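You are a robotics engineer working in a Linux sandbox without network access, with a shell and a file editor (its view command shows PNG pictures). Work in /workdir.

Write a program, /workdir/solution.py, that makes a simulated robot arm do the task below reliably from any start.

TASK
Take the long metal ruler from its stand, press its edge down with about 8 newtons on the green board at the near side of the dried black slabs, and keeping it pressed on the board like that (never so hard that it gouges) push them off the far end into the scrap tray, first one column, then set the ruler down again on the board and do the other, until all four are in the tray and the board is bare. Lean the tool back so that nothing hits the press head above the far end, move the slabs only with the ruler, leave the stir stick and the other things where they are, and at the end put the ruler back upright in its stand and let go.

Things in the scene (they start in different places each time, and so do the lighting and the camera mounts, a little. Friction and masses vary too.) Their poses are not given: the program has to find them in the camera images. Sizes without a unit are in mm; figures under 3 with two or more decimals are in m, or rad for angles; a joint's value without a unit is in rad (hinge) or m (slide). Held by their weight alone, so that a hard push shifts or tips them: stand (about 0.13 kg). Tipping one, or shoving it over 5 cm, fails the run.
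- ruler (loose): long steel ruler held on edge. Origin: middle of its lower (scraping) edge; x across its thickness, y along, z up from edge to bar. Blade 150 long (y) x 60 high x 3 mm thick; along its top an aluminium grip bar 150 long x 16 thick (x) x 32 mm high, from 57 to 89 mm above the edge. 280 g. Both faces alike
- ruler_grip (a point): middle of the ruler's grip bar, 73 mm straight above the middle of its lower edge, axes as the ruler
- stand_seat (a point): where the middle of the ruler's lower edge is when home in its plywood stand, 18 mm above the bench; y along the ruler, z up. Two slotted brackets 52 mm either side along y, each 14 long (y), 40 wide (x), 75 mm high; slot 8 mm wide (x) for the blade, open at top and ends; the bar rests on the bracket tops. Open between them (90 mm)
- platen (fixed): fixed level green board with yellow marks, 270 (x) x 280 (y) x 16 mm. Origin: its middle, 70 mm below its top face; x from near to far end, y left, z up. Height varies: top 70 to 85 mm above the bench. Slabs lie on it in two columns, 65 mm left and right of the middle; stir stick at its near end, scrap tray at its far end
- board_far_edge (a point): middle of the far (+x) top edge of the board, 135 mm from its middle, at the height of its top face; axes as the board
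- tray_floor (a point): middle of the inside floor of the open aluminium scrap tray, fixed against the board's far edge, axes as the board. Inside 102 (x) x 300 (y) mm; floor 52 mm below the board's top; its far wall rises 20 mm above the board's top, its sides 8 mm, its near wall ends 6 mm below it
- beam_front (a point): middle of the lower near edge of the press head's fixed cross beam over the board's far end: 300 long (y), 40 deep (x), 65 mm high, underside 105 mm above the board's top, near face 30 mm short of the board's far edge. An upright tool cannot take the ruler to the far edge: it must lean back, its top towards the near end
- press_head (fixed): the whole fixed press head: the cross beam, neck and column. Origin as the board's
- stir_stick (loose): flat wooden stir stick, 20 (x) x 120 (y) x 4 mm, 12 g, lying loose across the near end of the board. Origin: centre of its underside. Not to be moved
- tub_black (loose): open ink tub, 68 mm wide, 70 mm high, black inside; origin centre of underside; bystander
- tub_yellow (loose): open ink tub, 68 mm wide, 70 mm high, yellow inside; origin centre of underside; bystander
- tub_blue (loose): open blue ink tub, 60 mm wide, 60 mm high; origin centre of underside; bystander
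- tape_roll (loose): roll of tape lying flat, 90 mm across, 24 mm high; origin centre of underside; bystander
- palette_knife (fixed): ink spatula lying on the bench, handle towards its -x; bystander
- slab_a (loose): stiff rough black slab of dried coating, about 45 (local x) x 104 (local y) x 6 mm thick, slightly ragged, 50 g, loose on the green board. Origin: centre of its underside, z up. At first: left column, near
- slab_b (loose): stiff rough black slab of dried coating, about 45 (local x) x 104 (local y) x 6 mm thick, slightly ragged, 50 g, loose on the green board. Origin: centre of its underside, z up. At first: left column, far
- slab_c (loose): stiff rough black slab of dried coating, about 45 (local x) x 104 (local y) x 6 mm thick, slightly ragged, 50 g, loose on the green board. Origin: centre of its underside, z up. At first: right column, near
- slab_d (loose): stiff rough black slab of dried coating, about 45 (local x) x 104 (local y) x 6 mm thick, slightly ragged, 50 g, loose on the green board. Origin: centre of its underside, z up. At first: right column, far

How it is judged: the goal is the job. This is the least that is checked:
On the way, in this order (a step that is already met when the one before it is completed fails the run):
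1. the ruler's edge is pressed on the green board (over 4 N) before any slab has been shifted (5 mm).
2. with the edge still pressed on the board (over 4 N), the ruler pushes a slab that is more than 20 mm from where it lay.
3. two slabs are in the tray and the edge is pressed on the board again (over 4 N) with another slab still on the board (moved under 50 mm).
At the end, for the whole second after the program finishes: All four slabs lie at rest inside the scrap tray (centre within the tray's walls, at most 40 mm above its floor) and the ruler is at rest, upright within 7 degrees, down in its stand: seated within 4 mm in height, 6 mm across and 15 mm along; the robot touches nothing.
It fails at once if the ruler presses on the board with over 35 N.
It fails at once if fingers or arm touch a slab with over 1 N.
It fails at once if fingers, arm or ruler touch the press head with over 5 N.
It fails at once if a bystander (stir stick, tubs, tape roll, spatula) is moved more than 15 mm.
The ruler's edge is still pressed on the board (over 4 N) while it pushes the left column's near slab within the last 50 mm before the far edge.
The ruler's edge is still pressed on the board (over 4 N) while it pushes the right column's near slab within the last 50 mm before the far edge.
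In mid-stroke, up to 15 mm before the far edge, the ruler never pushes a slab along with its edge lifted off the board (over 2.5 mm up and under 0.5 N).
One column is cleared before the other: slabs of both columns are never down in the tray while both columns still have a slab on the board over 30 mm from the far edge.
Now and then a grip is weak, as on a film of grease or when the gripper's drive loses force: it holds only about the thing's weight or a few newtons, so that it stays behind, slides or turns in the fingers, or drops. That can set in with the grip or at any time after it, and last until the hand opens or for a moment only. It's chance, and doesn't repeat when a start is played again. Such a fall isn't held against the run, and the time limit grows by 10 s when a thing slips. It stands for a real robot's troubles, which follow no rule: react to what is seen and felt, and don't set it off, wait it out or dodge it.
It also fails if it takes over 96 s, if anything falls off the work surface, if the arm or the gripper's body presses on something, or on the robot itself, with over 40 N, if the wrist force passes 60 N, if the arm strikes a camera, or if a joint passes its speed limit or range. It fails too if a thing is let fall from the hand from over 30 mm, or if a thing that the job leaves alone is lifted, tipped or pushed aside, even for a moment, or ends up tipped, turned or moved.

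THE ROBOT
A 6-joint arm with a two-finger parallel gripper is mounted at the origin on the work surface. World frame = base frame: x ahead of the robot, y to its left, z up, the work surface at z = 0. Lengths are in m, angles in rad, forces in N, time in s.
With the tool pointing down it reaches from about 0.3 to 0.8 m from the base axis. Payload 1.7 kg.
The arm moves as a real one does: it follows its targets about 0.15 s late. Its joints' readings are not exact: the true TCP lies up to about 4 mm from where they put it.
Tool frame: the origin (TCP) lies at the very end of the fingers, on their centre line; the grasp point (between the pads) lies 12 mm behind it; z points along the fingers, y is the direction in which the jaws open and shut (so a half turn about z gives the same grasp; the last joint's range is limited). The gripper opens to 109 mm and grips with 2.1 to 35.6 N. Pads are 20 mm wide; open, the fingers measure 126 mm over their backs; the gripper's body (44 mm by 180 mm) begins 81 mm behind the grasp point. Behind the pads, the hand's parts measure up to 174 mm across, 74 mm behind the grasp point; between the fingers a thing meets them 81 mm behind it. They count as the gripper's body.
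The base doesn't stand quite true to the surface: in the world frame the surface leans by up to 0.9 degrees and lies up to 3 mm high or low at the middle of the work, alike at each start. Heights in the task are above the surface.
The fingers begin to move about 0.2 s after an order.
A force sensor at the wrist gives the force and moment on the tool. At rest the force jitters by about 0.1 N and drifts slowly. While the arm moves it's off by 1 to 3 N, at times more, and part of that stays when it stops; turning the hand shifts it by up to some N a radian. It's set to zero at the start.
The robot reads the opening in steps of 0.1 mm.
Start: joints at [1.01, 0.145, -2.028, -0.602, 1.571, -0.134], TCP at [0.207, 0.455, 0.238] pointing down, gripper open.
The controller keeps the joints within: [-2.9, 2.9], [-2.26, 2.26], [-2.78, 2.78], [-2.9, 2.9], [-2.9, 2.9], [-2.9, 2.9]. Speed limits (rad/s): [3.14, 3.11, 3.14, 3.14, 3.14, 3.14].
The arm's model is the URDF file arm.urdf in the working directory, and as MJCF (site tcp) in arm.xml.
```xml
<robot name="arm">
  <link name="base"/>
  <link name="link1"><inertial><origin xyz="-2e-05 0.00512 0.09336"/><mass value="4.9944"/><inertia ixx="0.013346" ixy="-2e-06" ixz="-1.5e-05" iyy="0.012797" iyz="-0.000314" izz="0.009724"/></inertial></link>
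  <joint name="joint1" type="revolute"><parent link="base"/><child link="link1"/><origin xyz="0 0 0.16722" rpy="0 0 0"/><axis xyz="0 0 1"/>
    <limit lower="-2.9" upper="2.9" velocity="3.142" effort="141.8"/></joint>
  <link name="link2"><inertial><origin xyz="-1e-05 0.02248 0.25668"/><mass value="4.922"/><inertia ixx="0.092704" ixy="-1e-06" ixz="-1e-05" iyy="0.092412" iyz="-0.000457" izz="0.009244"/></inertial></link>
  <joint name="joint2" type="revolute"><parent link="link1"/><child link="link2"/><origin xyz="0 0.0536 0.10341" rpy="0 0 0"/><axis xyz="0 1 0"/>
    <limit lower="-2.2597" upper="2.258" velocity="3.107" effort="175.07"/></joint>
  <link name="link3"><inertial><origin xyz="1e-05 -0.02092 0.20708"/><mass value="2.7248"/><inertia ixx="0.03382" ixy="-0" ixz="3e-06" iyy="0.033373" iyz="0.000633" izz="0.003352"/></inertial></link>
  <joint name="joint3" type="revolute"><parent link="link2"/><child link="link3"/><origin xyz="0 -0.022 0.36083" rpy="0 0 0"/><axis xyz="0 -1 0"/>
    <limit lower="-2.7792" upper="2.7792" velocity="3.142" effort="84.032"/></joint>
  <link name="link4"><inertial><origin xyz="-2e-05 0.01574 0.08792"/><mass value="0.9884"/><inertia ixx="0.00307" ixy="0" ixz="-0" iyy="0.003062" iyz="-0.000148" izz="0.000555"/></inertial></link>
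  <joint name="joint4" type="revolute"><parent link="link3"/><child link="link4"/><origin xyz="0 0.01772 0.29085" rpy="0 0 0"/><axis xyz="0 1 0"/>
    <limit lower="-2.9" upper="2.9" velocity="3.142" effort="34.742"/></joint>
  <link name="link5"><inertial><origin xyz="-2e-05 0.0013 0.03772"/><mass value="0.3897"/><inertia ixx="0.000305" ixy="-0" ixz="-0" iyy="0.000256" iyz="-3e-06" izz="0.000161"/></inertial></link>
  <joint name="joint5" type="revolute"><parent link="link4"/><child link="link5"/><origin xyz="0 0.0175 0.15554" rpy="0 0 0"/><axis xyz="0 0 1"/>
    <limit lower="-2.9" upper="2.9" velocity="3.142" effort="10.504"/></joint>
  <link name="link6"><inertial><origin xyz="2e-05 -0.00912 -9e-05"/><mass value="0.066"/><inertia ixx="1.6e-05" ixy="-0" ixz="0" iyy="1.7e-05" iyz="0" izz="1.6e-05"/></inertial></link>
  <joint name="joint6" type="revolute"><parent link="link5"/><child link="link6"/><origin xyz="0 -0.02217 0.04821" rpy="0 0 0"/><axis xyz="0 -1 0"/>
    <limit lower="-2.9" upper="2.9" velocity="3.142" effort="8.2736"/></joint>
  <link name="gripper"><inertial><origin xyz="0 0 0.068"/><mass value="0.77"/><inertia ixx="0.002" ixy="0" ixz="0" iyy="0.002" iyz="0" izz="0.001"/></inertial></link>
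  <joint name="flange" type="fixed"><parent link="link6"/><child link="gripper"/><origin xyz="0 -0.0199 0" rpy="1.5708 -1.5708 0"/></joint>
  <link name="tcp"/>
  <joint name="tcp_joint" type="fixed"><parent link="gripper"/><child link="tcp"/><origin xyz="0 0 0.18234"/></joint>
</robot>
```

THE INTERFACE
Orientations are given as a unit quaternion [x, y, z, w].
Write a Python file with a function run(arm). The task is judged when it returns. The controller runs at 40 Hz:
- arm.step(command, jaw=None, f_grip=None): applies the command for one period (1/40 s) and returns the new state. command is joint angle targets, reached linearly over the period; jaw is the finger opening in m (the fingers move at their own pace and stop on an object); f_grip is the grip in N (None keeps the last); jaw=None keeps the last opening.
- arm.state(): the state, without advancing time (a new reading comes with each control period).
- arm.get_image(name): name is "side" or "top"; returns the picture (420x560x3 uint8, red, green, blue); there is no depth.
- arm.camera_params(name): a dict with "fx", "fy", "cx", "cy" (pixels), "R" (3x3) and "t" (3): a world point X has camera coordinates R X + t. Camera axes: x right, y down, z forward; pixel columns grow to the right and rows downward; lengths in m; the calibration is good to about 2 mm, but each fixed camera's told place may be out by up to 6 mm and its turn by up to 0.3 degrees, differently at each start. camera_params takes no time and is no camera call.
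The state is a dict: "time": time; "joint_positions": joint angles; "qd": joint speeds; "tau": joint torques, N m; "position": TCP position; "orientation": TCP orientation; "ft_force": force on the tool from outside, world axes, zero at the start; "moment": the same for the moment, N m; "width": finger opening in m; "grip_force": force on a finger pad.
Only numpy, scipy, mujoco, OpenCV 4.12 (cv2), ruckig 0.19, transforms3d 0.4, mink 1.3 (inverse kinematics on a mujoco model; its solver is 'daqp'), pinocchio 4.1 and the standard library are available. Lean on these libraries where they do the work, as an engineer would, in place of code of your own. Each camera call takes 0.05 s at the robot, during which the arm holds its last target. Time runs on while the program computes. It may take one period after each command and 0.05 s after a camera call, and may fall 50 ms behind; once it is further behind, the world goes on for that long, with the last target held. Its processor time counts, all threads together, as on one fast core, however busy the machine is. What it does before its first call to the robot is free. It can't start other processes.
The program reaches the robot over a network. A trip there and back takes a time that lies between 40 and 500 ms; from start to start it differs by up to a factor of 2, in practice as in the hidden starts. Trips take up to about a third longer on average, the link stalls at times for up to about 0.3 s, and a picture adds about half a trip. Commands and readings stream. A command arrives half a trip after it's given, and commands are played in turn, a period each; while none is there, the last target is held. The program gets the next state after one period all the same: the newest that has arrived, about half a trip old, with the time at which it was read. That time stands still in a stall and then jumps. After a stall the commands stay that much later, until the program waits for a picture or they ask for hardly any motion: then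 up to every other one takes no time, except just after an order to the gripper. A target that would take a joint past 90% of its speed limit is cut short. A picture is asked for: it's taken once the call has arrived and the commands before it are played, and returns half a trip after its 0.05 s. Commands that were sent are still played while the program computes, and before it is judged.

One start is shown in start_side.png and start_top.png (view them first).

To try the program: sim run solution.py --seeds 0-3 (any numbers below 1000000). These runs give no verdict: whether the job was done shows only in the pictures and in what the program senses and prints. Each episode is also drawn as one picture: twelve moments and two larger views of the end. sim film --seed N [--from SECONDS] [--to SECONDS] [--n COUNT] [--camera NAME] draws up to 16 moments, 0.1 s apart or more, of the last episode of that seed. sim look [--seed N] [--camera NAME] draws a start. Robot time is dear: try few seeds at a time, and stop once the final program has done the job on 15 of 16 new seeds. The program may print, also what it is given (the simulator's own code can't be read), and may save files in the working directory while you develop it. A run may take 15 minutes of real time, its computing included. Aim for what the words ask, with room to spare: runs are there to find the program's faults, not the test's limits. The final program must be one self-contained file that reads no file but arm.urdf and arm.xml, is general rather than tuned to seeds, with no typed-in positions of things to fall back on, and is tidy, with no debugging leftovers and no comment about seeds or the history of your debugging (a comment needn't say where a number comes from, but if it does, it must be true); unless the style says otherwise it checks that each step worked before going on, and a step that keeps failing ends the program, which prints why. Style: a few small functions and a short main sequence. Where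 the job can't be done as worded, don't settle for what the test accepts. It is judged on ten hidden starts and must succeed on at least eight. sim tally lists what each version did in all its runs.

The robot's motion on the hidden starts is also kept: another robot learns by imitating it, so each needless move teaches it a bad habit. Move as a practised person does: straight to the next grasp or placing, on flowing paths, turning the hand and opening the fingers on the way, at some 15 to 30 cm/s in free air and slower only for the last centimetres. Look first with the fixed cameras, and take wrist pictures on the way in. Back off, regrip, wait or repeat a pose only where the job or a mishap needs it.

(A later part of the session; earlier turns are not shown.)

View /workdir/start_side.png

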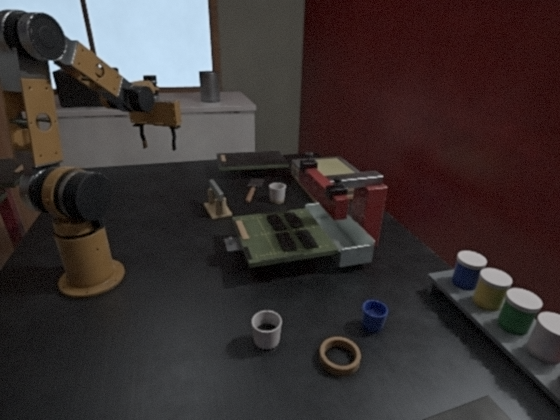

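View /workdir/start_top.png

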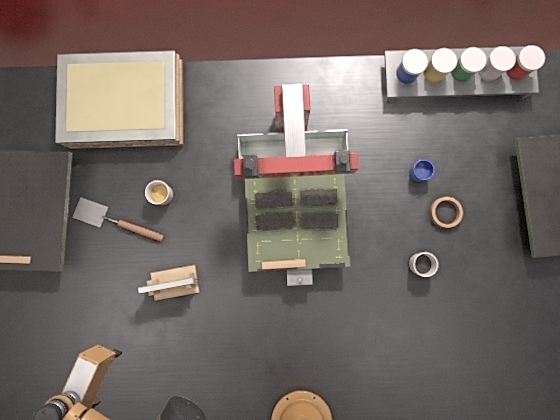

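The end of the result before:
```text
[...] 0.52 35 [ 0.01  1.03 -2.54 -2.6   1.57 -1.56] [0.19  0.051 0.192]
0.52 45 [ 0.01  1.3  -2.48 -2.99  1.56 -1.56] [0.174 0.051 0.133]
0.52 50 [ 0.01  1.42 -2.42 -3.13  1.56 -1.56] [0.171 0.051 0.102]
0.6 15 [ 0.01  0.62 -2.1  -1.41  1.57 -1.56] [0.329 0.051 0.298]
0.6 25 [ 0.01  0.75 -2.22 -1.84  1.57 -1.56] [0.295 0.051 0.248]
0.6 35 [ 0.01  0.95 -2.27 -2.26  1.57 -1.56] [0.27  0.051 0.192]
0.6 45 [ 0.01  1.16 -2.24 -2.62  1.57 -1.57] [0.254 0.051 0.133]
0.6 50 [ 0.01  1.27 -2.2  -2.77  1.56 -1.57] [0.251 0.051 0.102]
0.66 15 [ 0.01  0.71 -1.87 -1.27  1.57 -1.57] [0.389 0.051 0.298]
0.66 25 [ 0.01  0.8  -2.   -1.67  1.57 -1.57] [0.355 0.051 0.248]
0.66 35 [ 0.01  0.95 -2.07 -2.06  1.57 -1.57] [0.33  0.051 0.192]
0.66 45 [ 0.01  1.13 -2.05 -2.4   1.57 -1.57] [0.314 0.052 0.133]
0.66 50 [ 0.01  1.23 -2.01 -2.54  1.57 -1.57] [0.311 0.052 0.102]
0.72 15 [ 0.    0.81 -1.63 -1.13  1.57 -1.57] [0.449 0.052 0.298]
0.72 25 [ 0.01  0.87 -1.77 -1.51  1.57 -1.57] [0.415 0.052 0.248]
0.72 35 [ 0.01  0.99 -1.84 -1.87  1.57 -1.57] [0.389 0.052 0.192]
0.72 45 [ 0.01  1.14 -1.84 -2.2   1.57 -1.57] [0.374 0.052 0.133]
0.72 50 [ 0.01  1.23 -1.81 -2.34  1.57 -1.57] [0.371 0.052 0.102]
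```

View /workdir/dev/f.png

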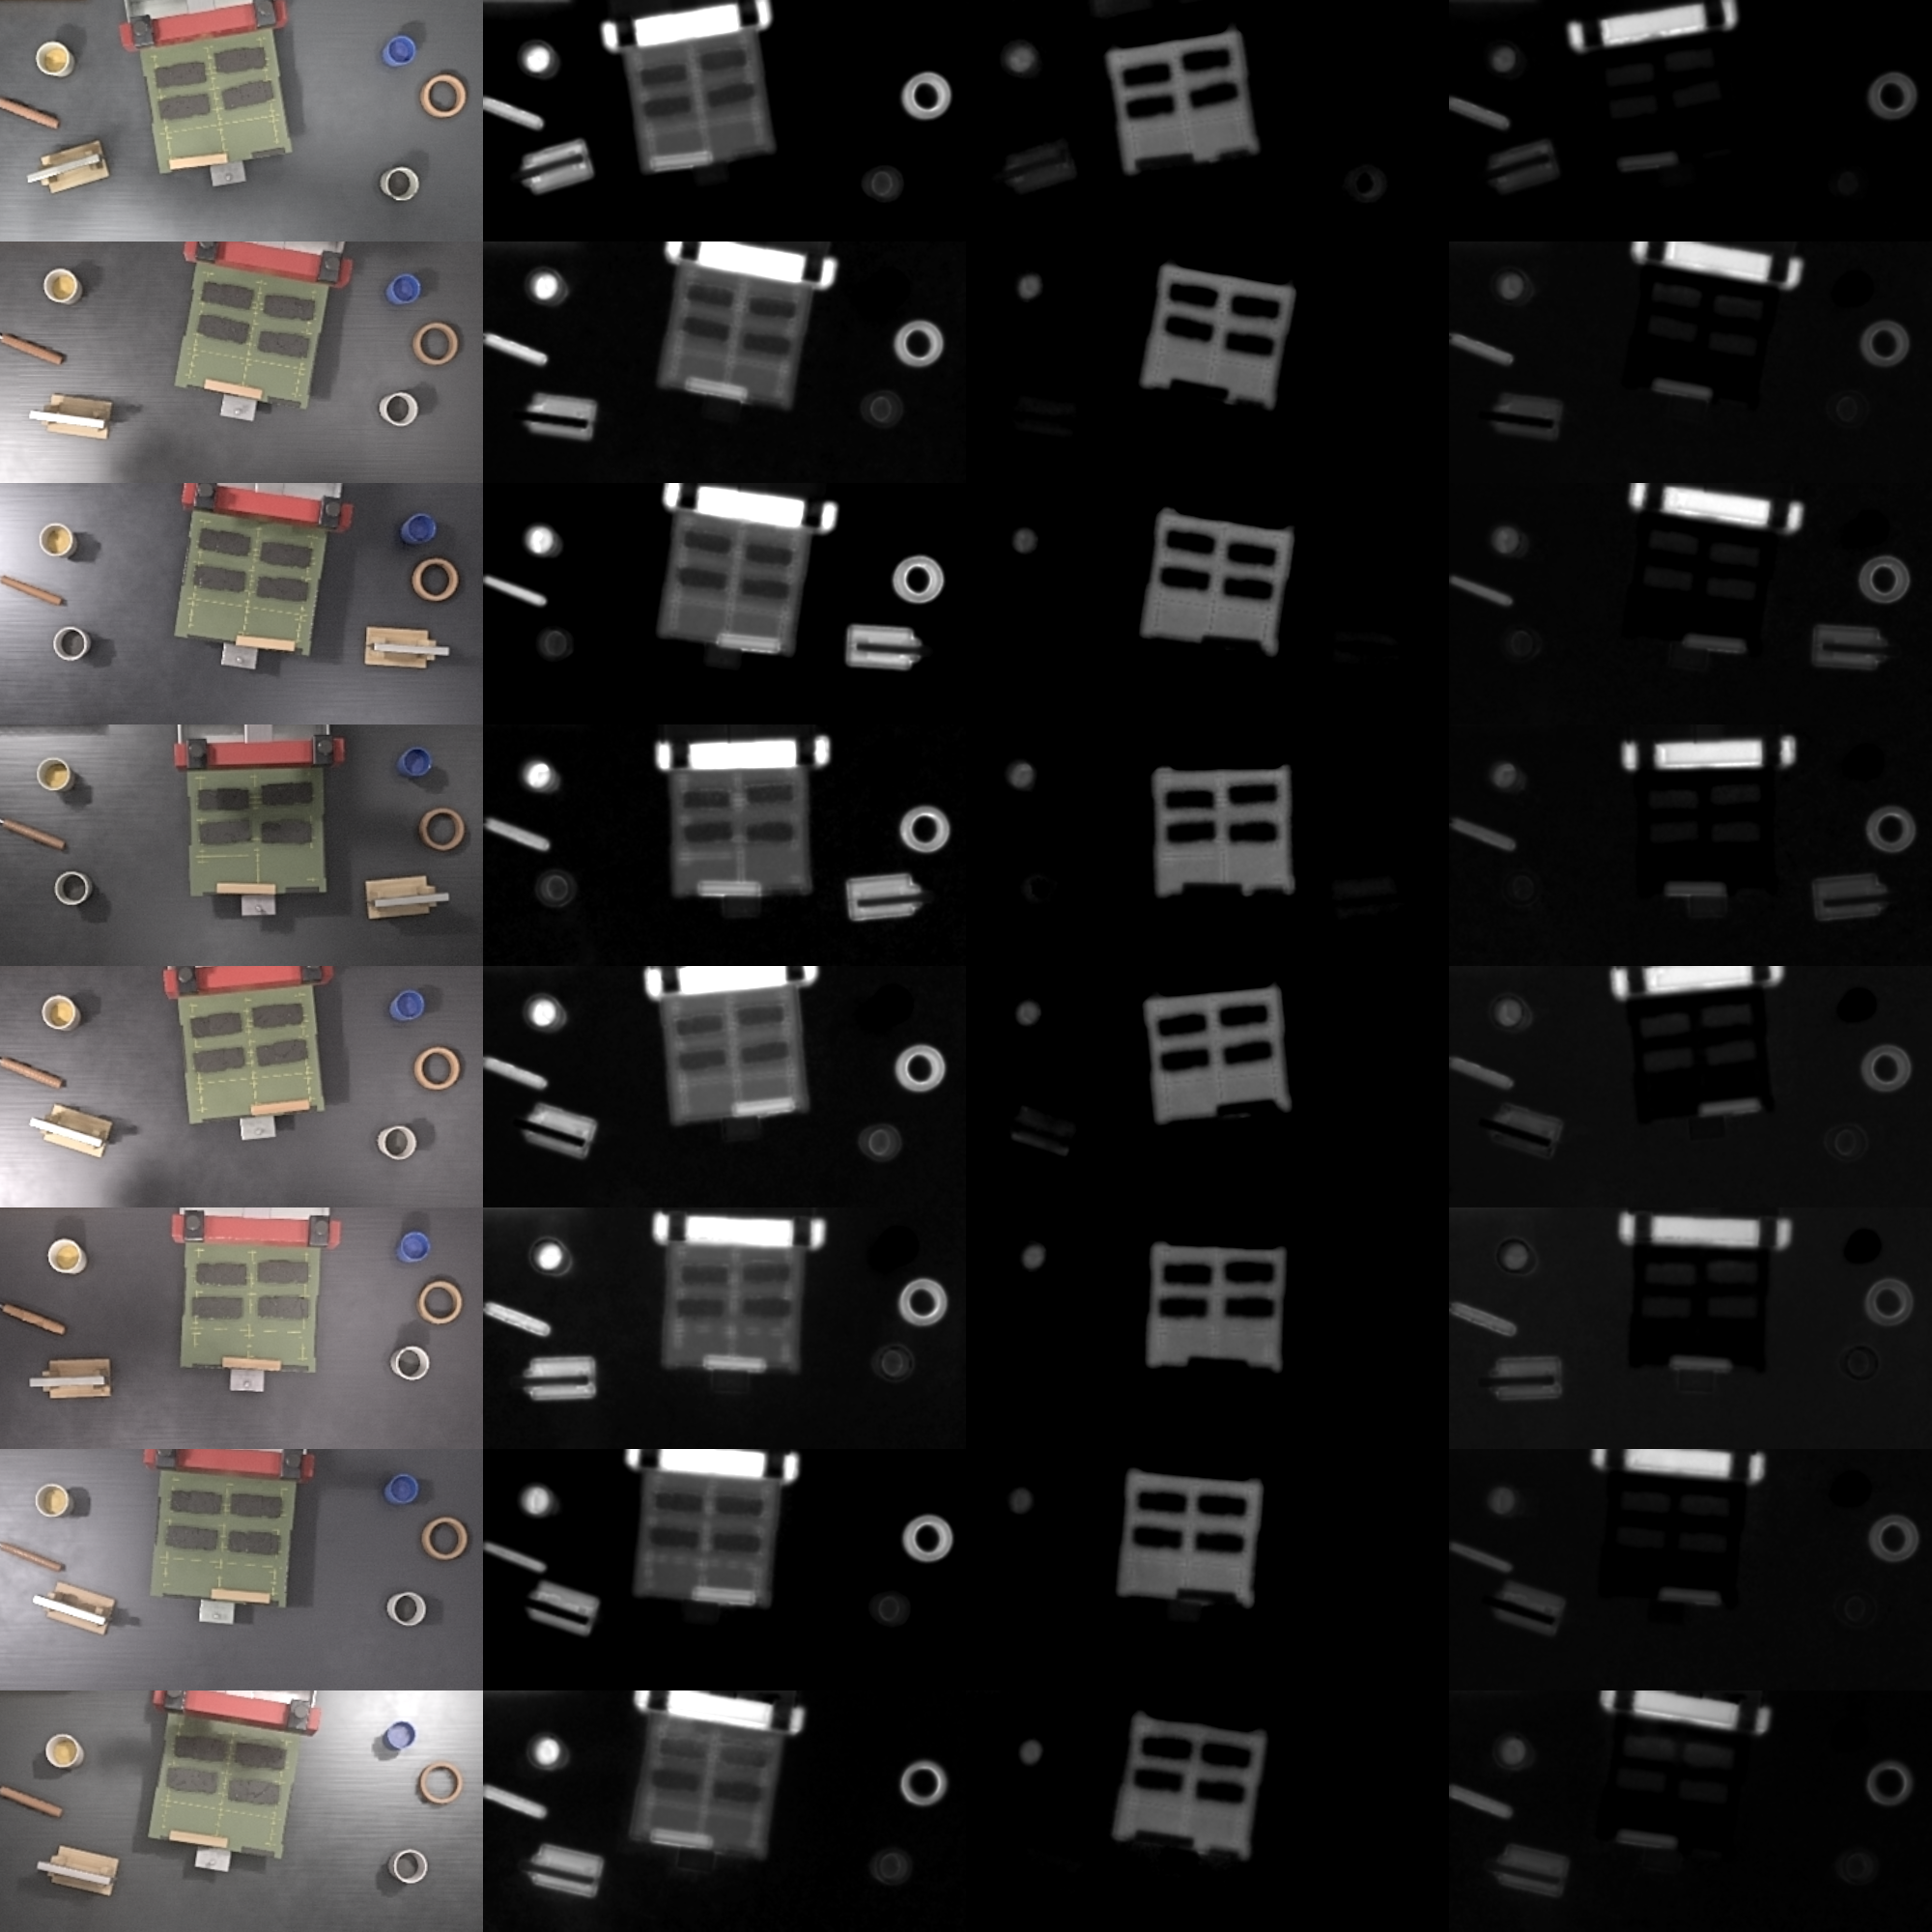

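```bash
cd /workdir/dev; cat > per.py <<'E'
import cv2, numpy as np
from scipy import ndimage, optimize
from scipy.spatial.transform import Rotation

def pose(x=0.0, y=0.0, z=0.0, yaw=0.0, lean=0.0):
    T = np.eye(4)
    T[:3, :3] = Rotation.from_euler("ZY", [yaw, -lean]).as_matrix()
    T[:3, 3] = x, y, z
    return T

def apply(T, points):
    return np.asarray(points) @ T[:3, :3].T + T[:3, 3]

class View:
    def __init__(self, image, cam):
        self.cam = cam
        self.image=image
        r, g, b = image.astype(np.float32).transpose(2, 0, 1)
        total = r + g + b + 30
        self.blue = b
        self.green = (2*g - r - b) / total / 2
        self.warm = (r - b) / total
        self.red = (r - g) / total
    def project(self, points):
        c = self.cam
        p = points @ c["R"].T + c["t"]
        return np.array([c["fy"] * p[..., 1] / p[..., 2] + c["cy"], c["fx"] * p[..., 0] / p[..., 2] + c["cx"]])
    def sample(self, layer, points):
        return ndimage.map_coordinates(layer, self.project(points), order=1)

def grid(xs, ys, z, step):
    x, y = np.meshgrid(np.arange(*xs, step), np.arange(*ys, step), indexing="ij")
    return np.stack([x, y, np.full_like(x, z)], -1)

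def blobs(mask, points, least):
    labels, n = ndimage.label(mask)
    sizes = np.bincount(labels.ravel())
    return [points[labels == i] for i in np.argsort(-sizes) if i and sizes[i] >= least]

def box(points):
    """Middle, yaw (within 45 deg of ahead) and x, y size"""
    (x, y), (a, b), deg = cv2.minAreaRect(points[:, :2].astype(np.float32))
    k = round(deg / 90)
    return x, y, np.radians(deg - 90 * k), *((b, a) if k % 2 else (a, b))

def fit(view, layer, edges, guess, z, reach):
    inner, outer = [], []
    for a, b in np.array(edges):
        length = np.linalg.norm(b - a)
        line = np.linspace([*a, 0], [*b, 0], 25)
        left = np.array([a[1] - b[1], b[0] - a[0], 0]) / length
        inner.append(line + reach * left); outer.append(line - reach * left)
    pts = np.array([np.vstack(inner), np.vstack(outer)])
    def frame(v): return pose(v[0], v[1], z, v[2])
    def cost(v):
        i, o = view.sample(layer, apply(frame(v), pts))
        return np.mean(o - i)
    simplex = np.vstack([guess, guess + np.diag([.003, .003, .03])])
    r = optimize.minimize(cost, guess, method="Nelder-Mead", options=dict(initial_simplex=simplex, xatol=1e-4, fatol=np.inf))
    return r.x, -r.fun

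def rectangle(a, b):
    c = [(a, -b), (a, b), (-a, b), (-a, -b)]
    return list(zip(c, c[1:] + c[:1]))

def find_board(top):
    pts = grid((.2, .9), (-.6, .6), .0775, .003)
    green = blobs(top.sample(cv2.blur(top.green,(3,3)), pts) > .02, pts, 1000)[0]
    x, y, yaw, lx, ly = box(green)
    x, y, _ = apply(pose(x, y, 0, yaw), [.135 - lx / 2, 0, 0])
    E = [((.10, .14), (.06, .14)), ((-.05, .14), (-.13, .14)), ((-.135, .137), (-.135, .12)), ((-.135, -.127), (-.135, -.138)), ((-.133, -.14), (-.11, -.14)), ((.025, -.14), (.10, -.14))]
    v, s = fit(top, top.green, E, np.array([x, y, yaw]), .0775, .003)
    return v, s, (x,y,yaw,lx, ly)

def find_ruler(top):
    pts = grid((.2, .8), (-.6, .6), .107, .002)
    wood = (top.sample(cv2.blur(top.warm,(3,3)), pts) > .05).astype(np.uint8)
    wood = cv2.morphologyEx(wood, cv2.MORPH_CLOSE, np.ones((3, 3)))
    out=[]
    for b in blobs(wood, pts, 900):
        x, y, yaw, lx, ly = box(b)
        if .06<lx<.095 and .11<ly<.17: out.append((x,y,yaw,lx,ly))
    assert len(out)==1,out
    x,y,yaw,lx,ly=out[0]
    res=[fit(top, top.blue, rectangle(.008,.075), np.array([x,y+dy,yaw]), .107, .003) for dy in(-.02,-.01,0,.01,.02)]
    return *max(res,key=lambda r:r[1]),out[0]
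if __name__=='__main__':
    import pickle,time
    np.set_printoptions(precision=4,suppress=True,linewidth=200)
    A=[];B=[];C=[];S=[];SS=[]
    for i in range(16):
        d=pickle.load(open(f'c{i}.pkl','rb'));top=View(d['top'][0],d['top_p']);side=View(d['side'][0],d['side_p'])
        t=time.time();v,s,g=find_board(top);w,s2,g2=find_ruler(top)
        print(i,v,round(s,3),np.array(g[:3])-v,np.array(g[3:]),'|',w,round(s2),np.array(g2[3:]),round(time.time()-t,2))
        rgb=lambda V,P:np.stack([V.sample(V.image[...,k],P) for k in(2,1,0)],-1)[::-1,::-1]
        G=grid((-.16,.16),(-.16,.16),0,.001)
        A.append(rgb(top,apply(pose(v[0],v[1],.0775,v[2]),G)))
        S.append(rgb(side,apply(pose(v[0],v[1],.0775,v[2]),G)))
        B.append(rgb(top,apply(pose(w[0],w[1],.107,w[2]),G*.625)))
        SS.append(rgb(top,apply(pose(w[0],w[1],.01,w[2]),G*.625)))
        C.append(rgb(top,G*.8+[0,0,.01]))
    for n,L,r in(('A',A,(20,25,300,295)),('S',S,(20,25,300,295)),('B',B,(40,147,280,173))):
        L[:]=[cv2.rectangle(x.copy(),r[:2],r[2:],(0,0,255)) for x in L]
    C=[cv2.circle(x.copy(),(160,160),112,(0,0,255)) for x in C]
    cv2.imwrite('f.png',np.vstack([np.hstack(L[j*7:j*7+7]) for L in(A,S,B) for j in range(2)]+[np.hstack(C[:7])]))
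    cv2.imwrite('m.png',cv2.resize(np.hstack([np.mean(L,0) for L in(A,SS)]),None,fx=3,fy=3))
E
python per.py
```

View /workdir/dev/f.png

View /workdir/dev/m.png

```text
0 [0.5736 0.0512 0.1646] 0.012 [ 0.002   0.0023 -0.0035] [0.2578 0.2792] | [0.4336 0.3621 0.2946] 89 [0.082  0.1395] 0.05
1 [ 0.5873 -0.0242 -0.1799] 0.013 [0.0059 0.0014 0.0077] [0.2541 0.2792] | [ 0.4149  0.3543 -0.1341] 112 [0.0795 0.1363] 0.05
2 [ 0.596   0.0265 -0.0848] 0.015 [-0.0008  0.002   0.0122] [0.2567 0.2834] | [ 0.4474 -0.3477 -0.1231] 115 [0.082  0.1424] 0.05
3 [ 0.5775 -0.019  -0.1101] 0.013 [ 0.0038 -0.0022 -0.0364] [0.2627 0.2813] | [ 0.4384 -0.3415 -0.0671] 94 [0.085  0.1485] 0.05
4 [ 0.5681 -0.0352  0.0407] 0.014 [-0.0035  0.0025 -0.0121] [0.2632 0.2822] | [ 0.4192 -0.3426  0.0965] 71 [0.088  0.1493] 0.05
5 [ 0.6002  0.0055 -0.1546] 0.011 [-0.0034 -0.0012  0.007 ] [0.2554 0.2825] | [ 0.4252 -0.3382  0.2993] 92 [0.0874 0.1437] 0.05
6 [ 0.6032 -0.0176  0.1386] 0.013 [ 0.0042 -0.0017 -0.0401] [0.2528 0.2787] | [ 0.4378  0.3576 -0.2989] 100 [0.0814 0.1381] 0.05
Traceback (most recent call last):
  File "/workdir/dev/per.py", line 93, in <module>
    t=time.time();v,s,g=find_board(top);w,s2,g2=find_ruler(top)
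                                                ~~~~~~~~~~^^^^^
  File "/workdir/dev/per.py", line 83, in find_ruler
    assert len(out)==1,out
           ^^^^^^^^^^^
AssertionError: []
```

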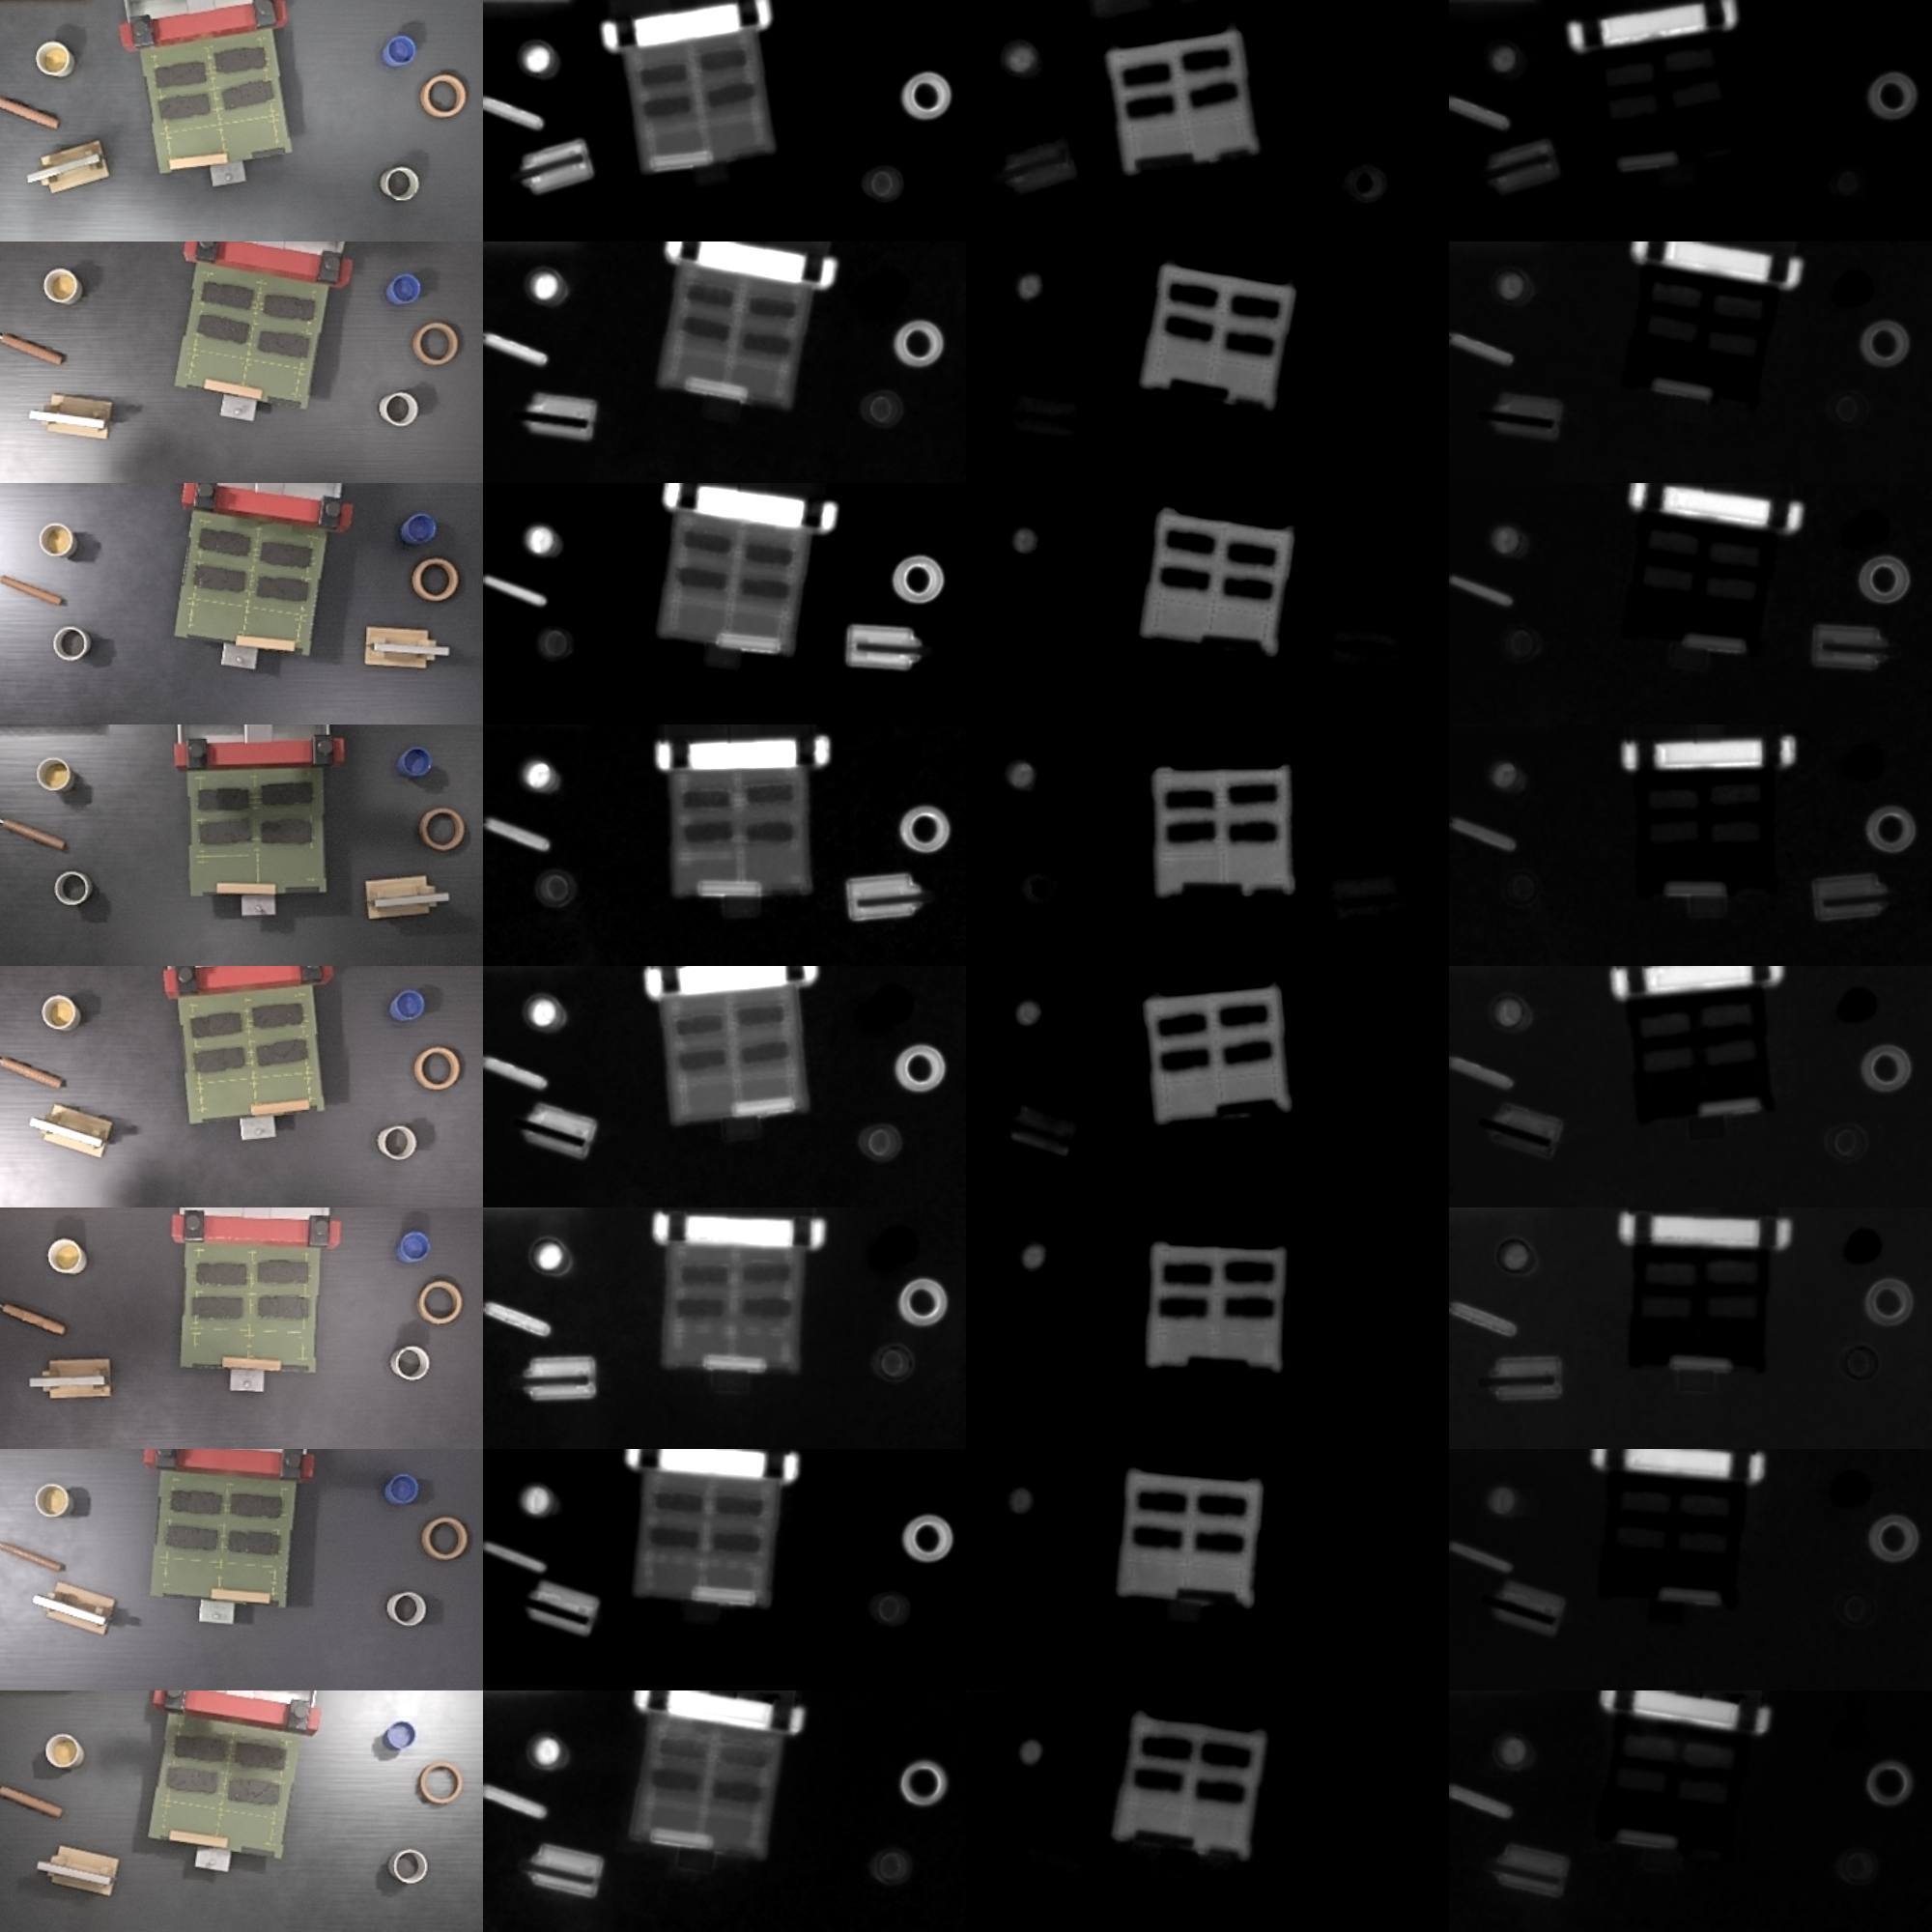

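```text
The path /workdir/dev/m.png does not exist. Please provide a valid path.
```

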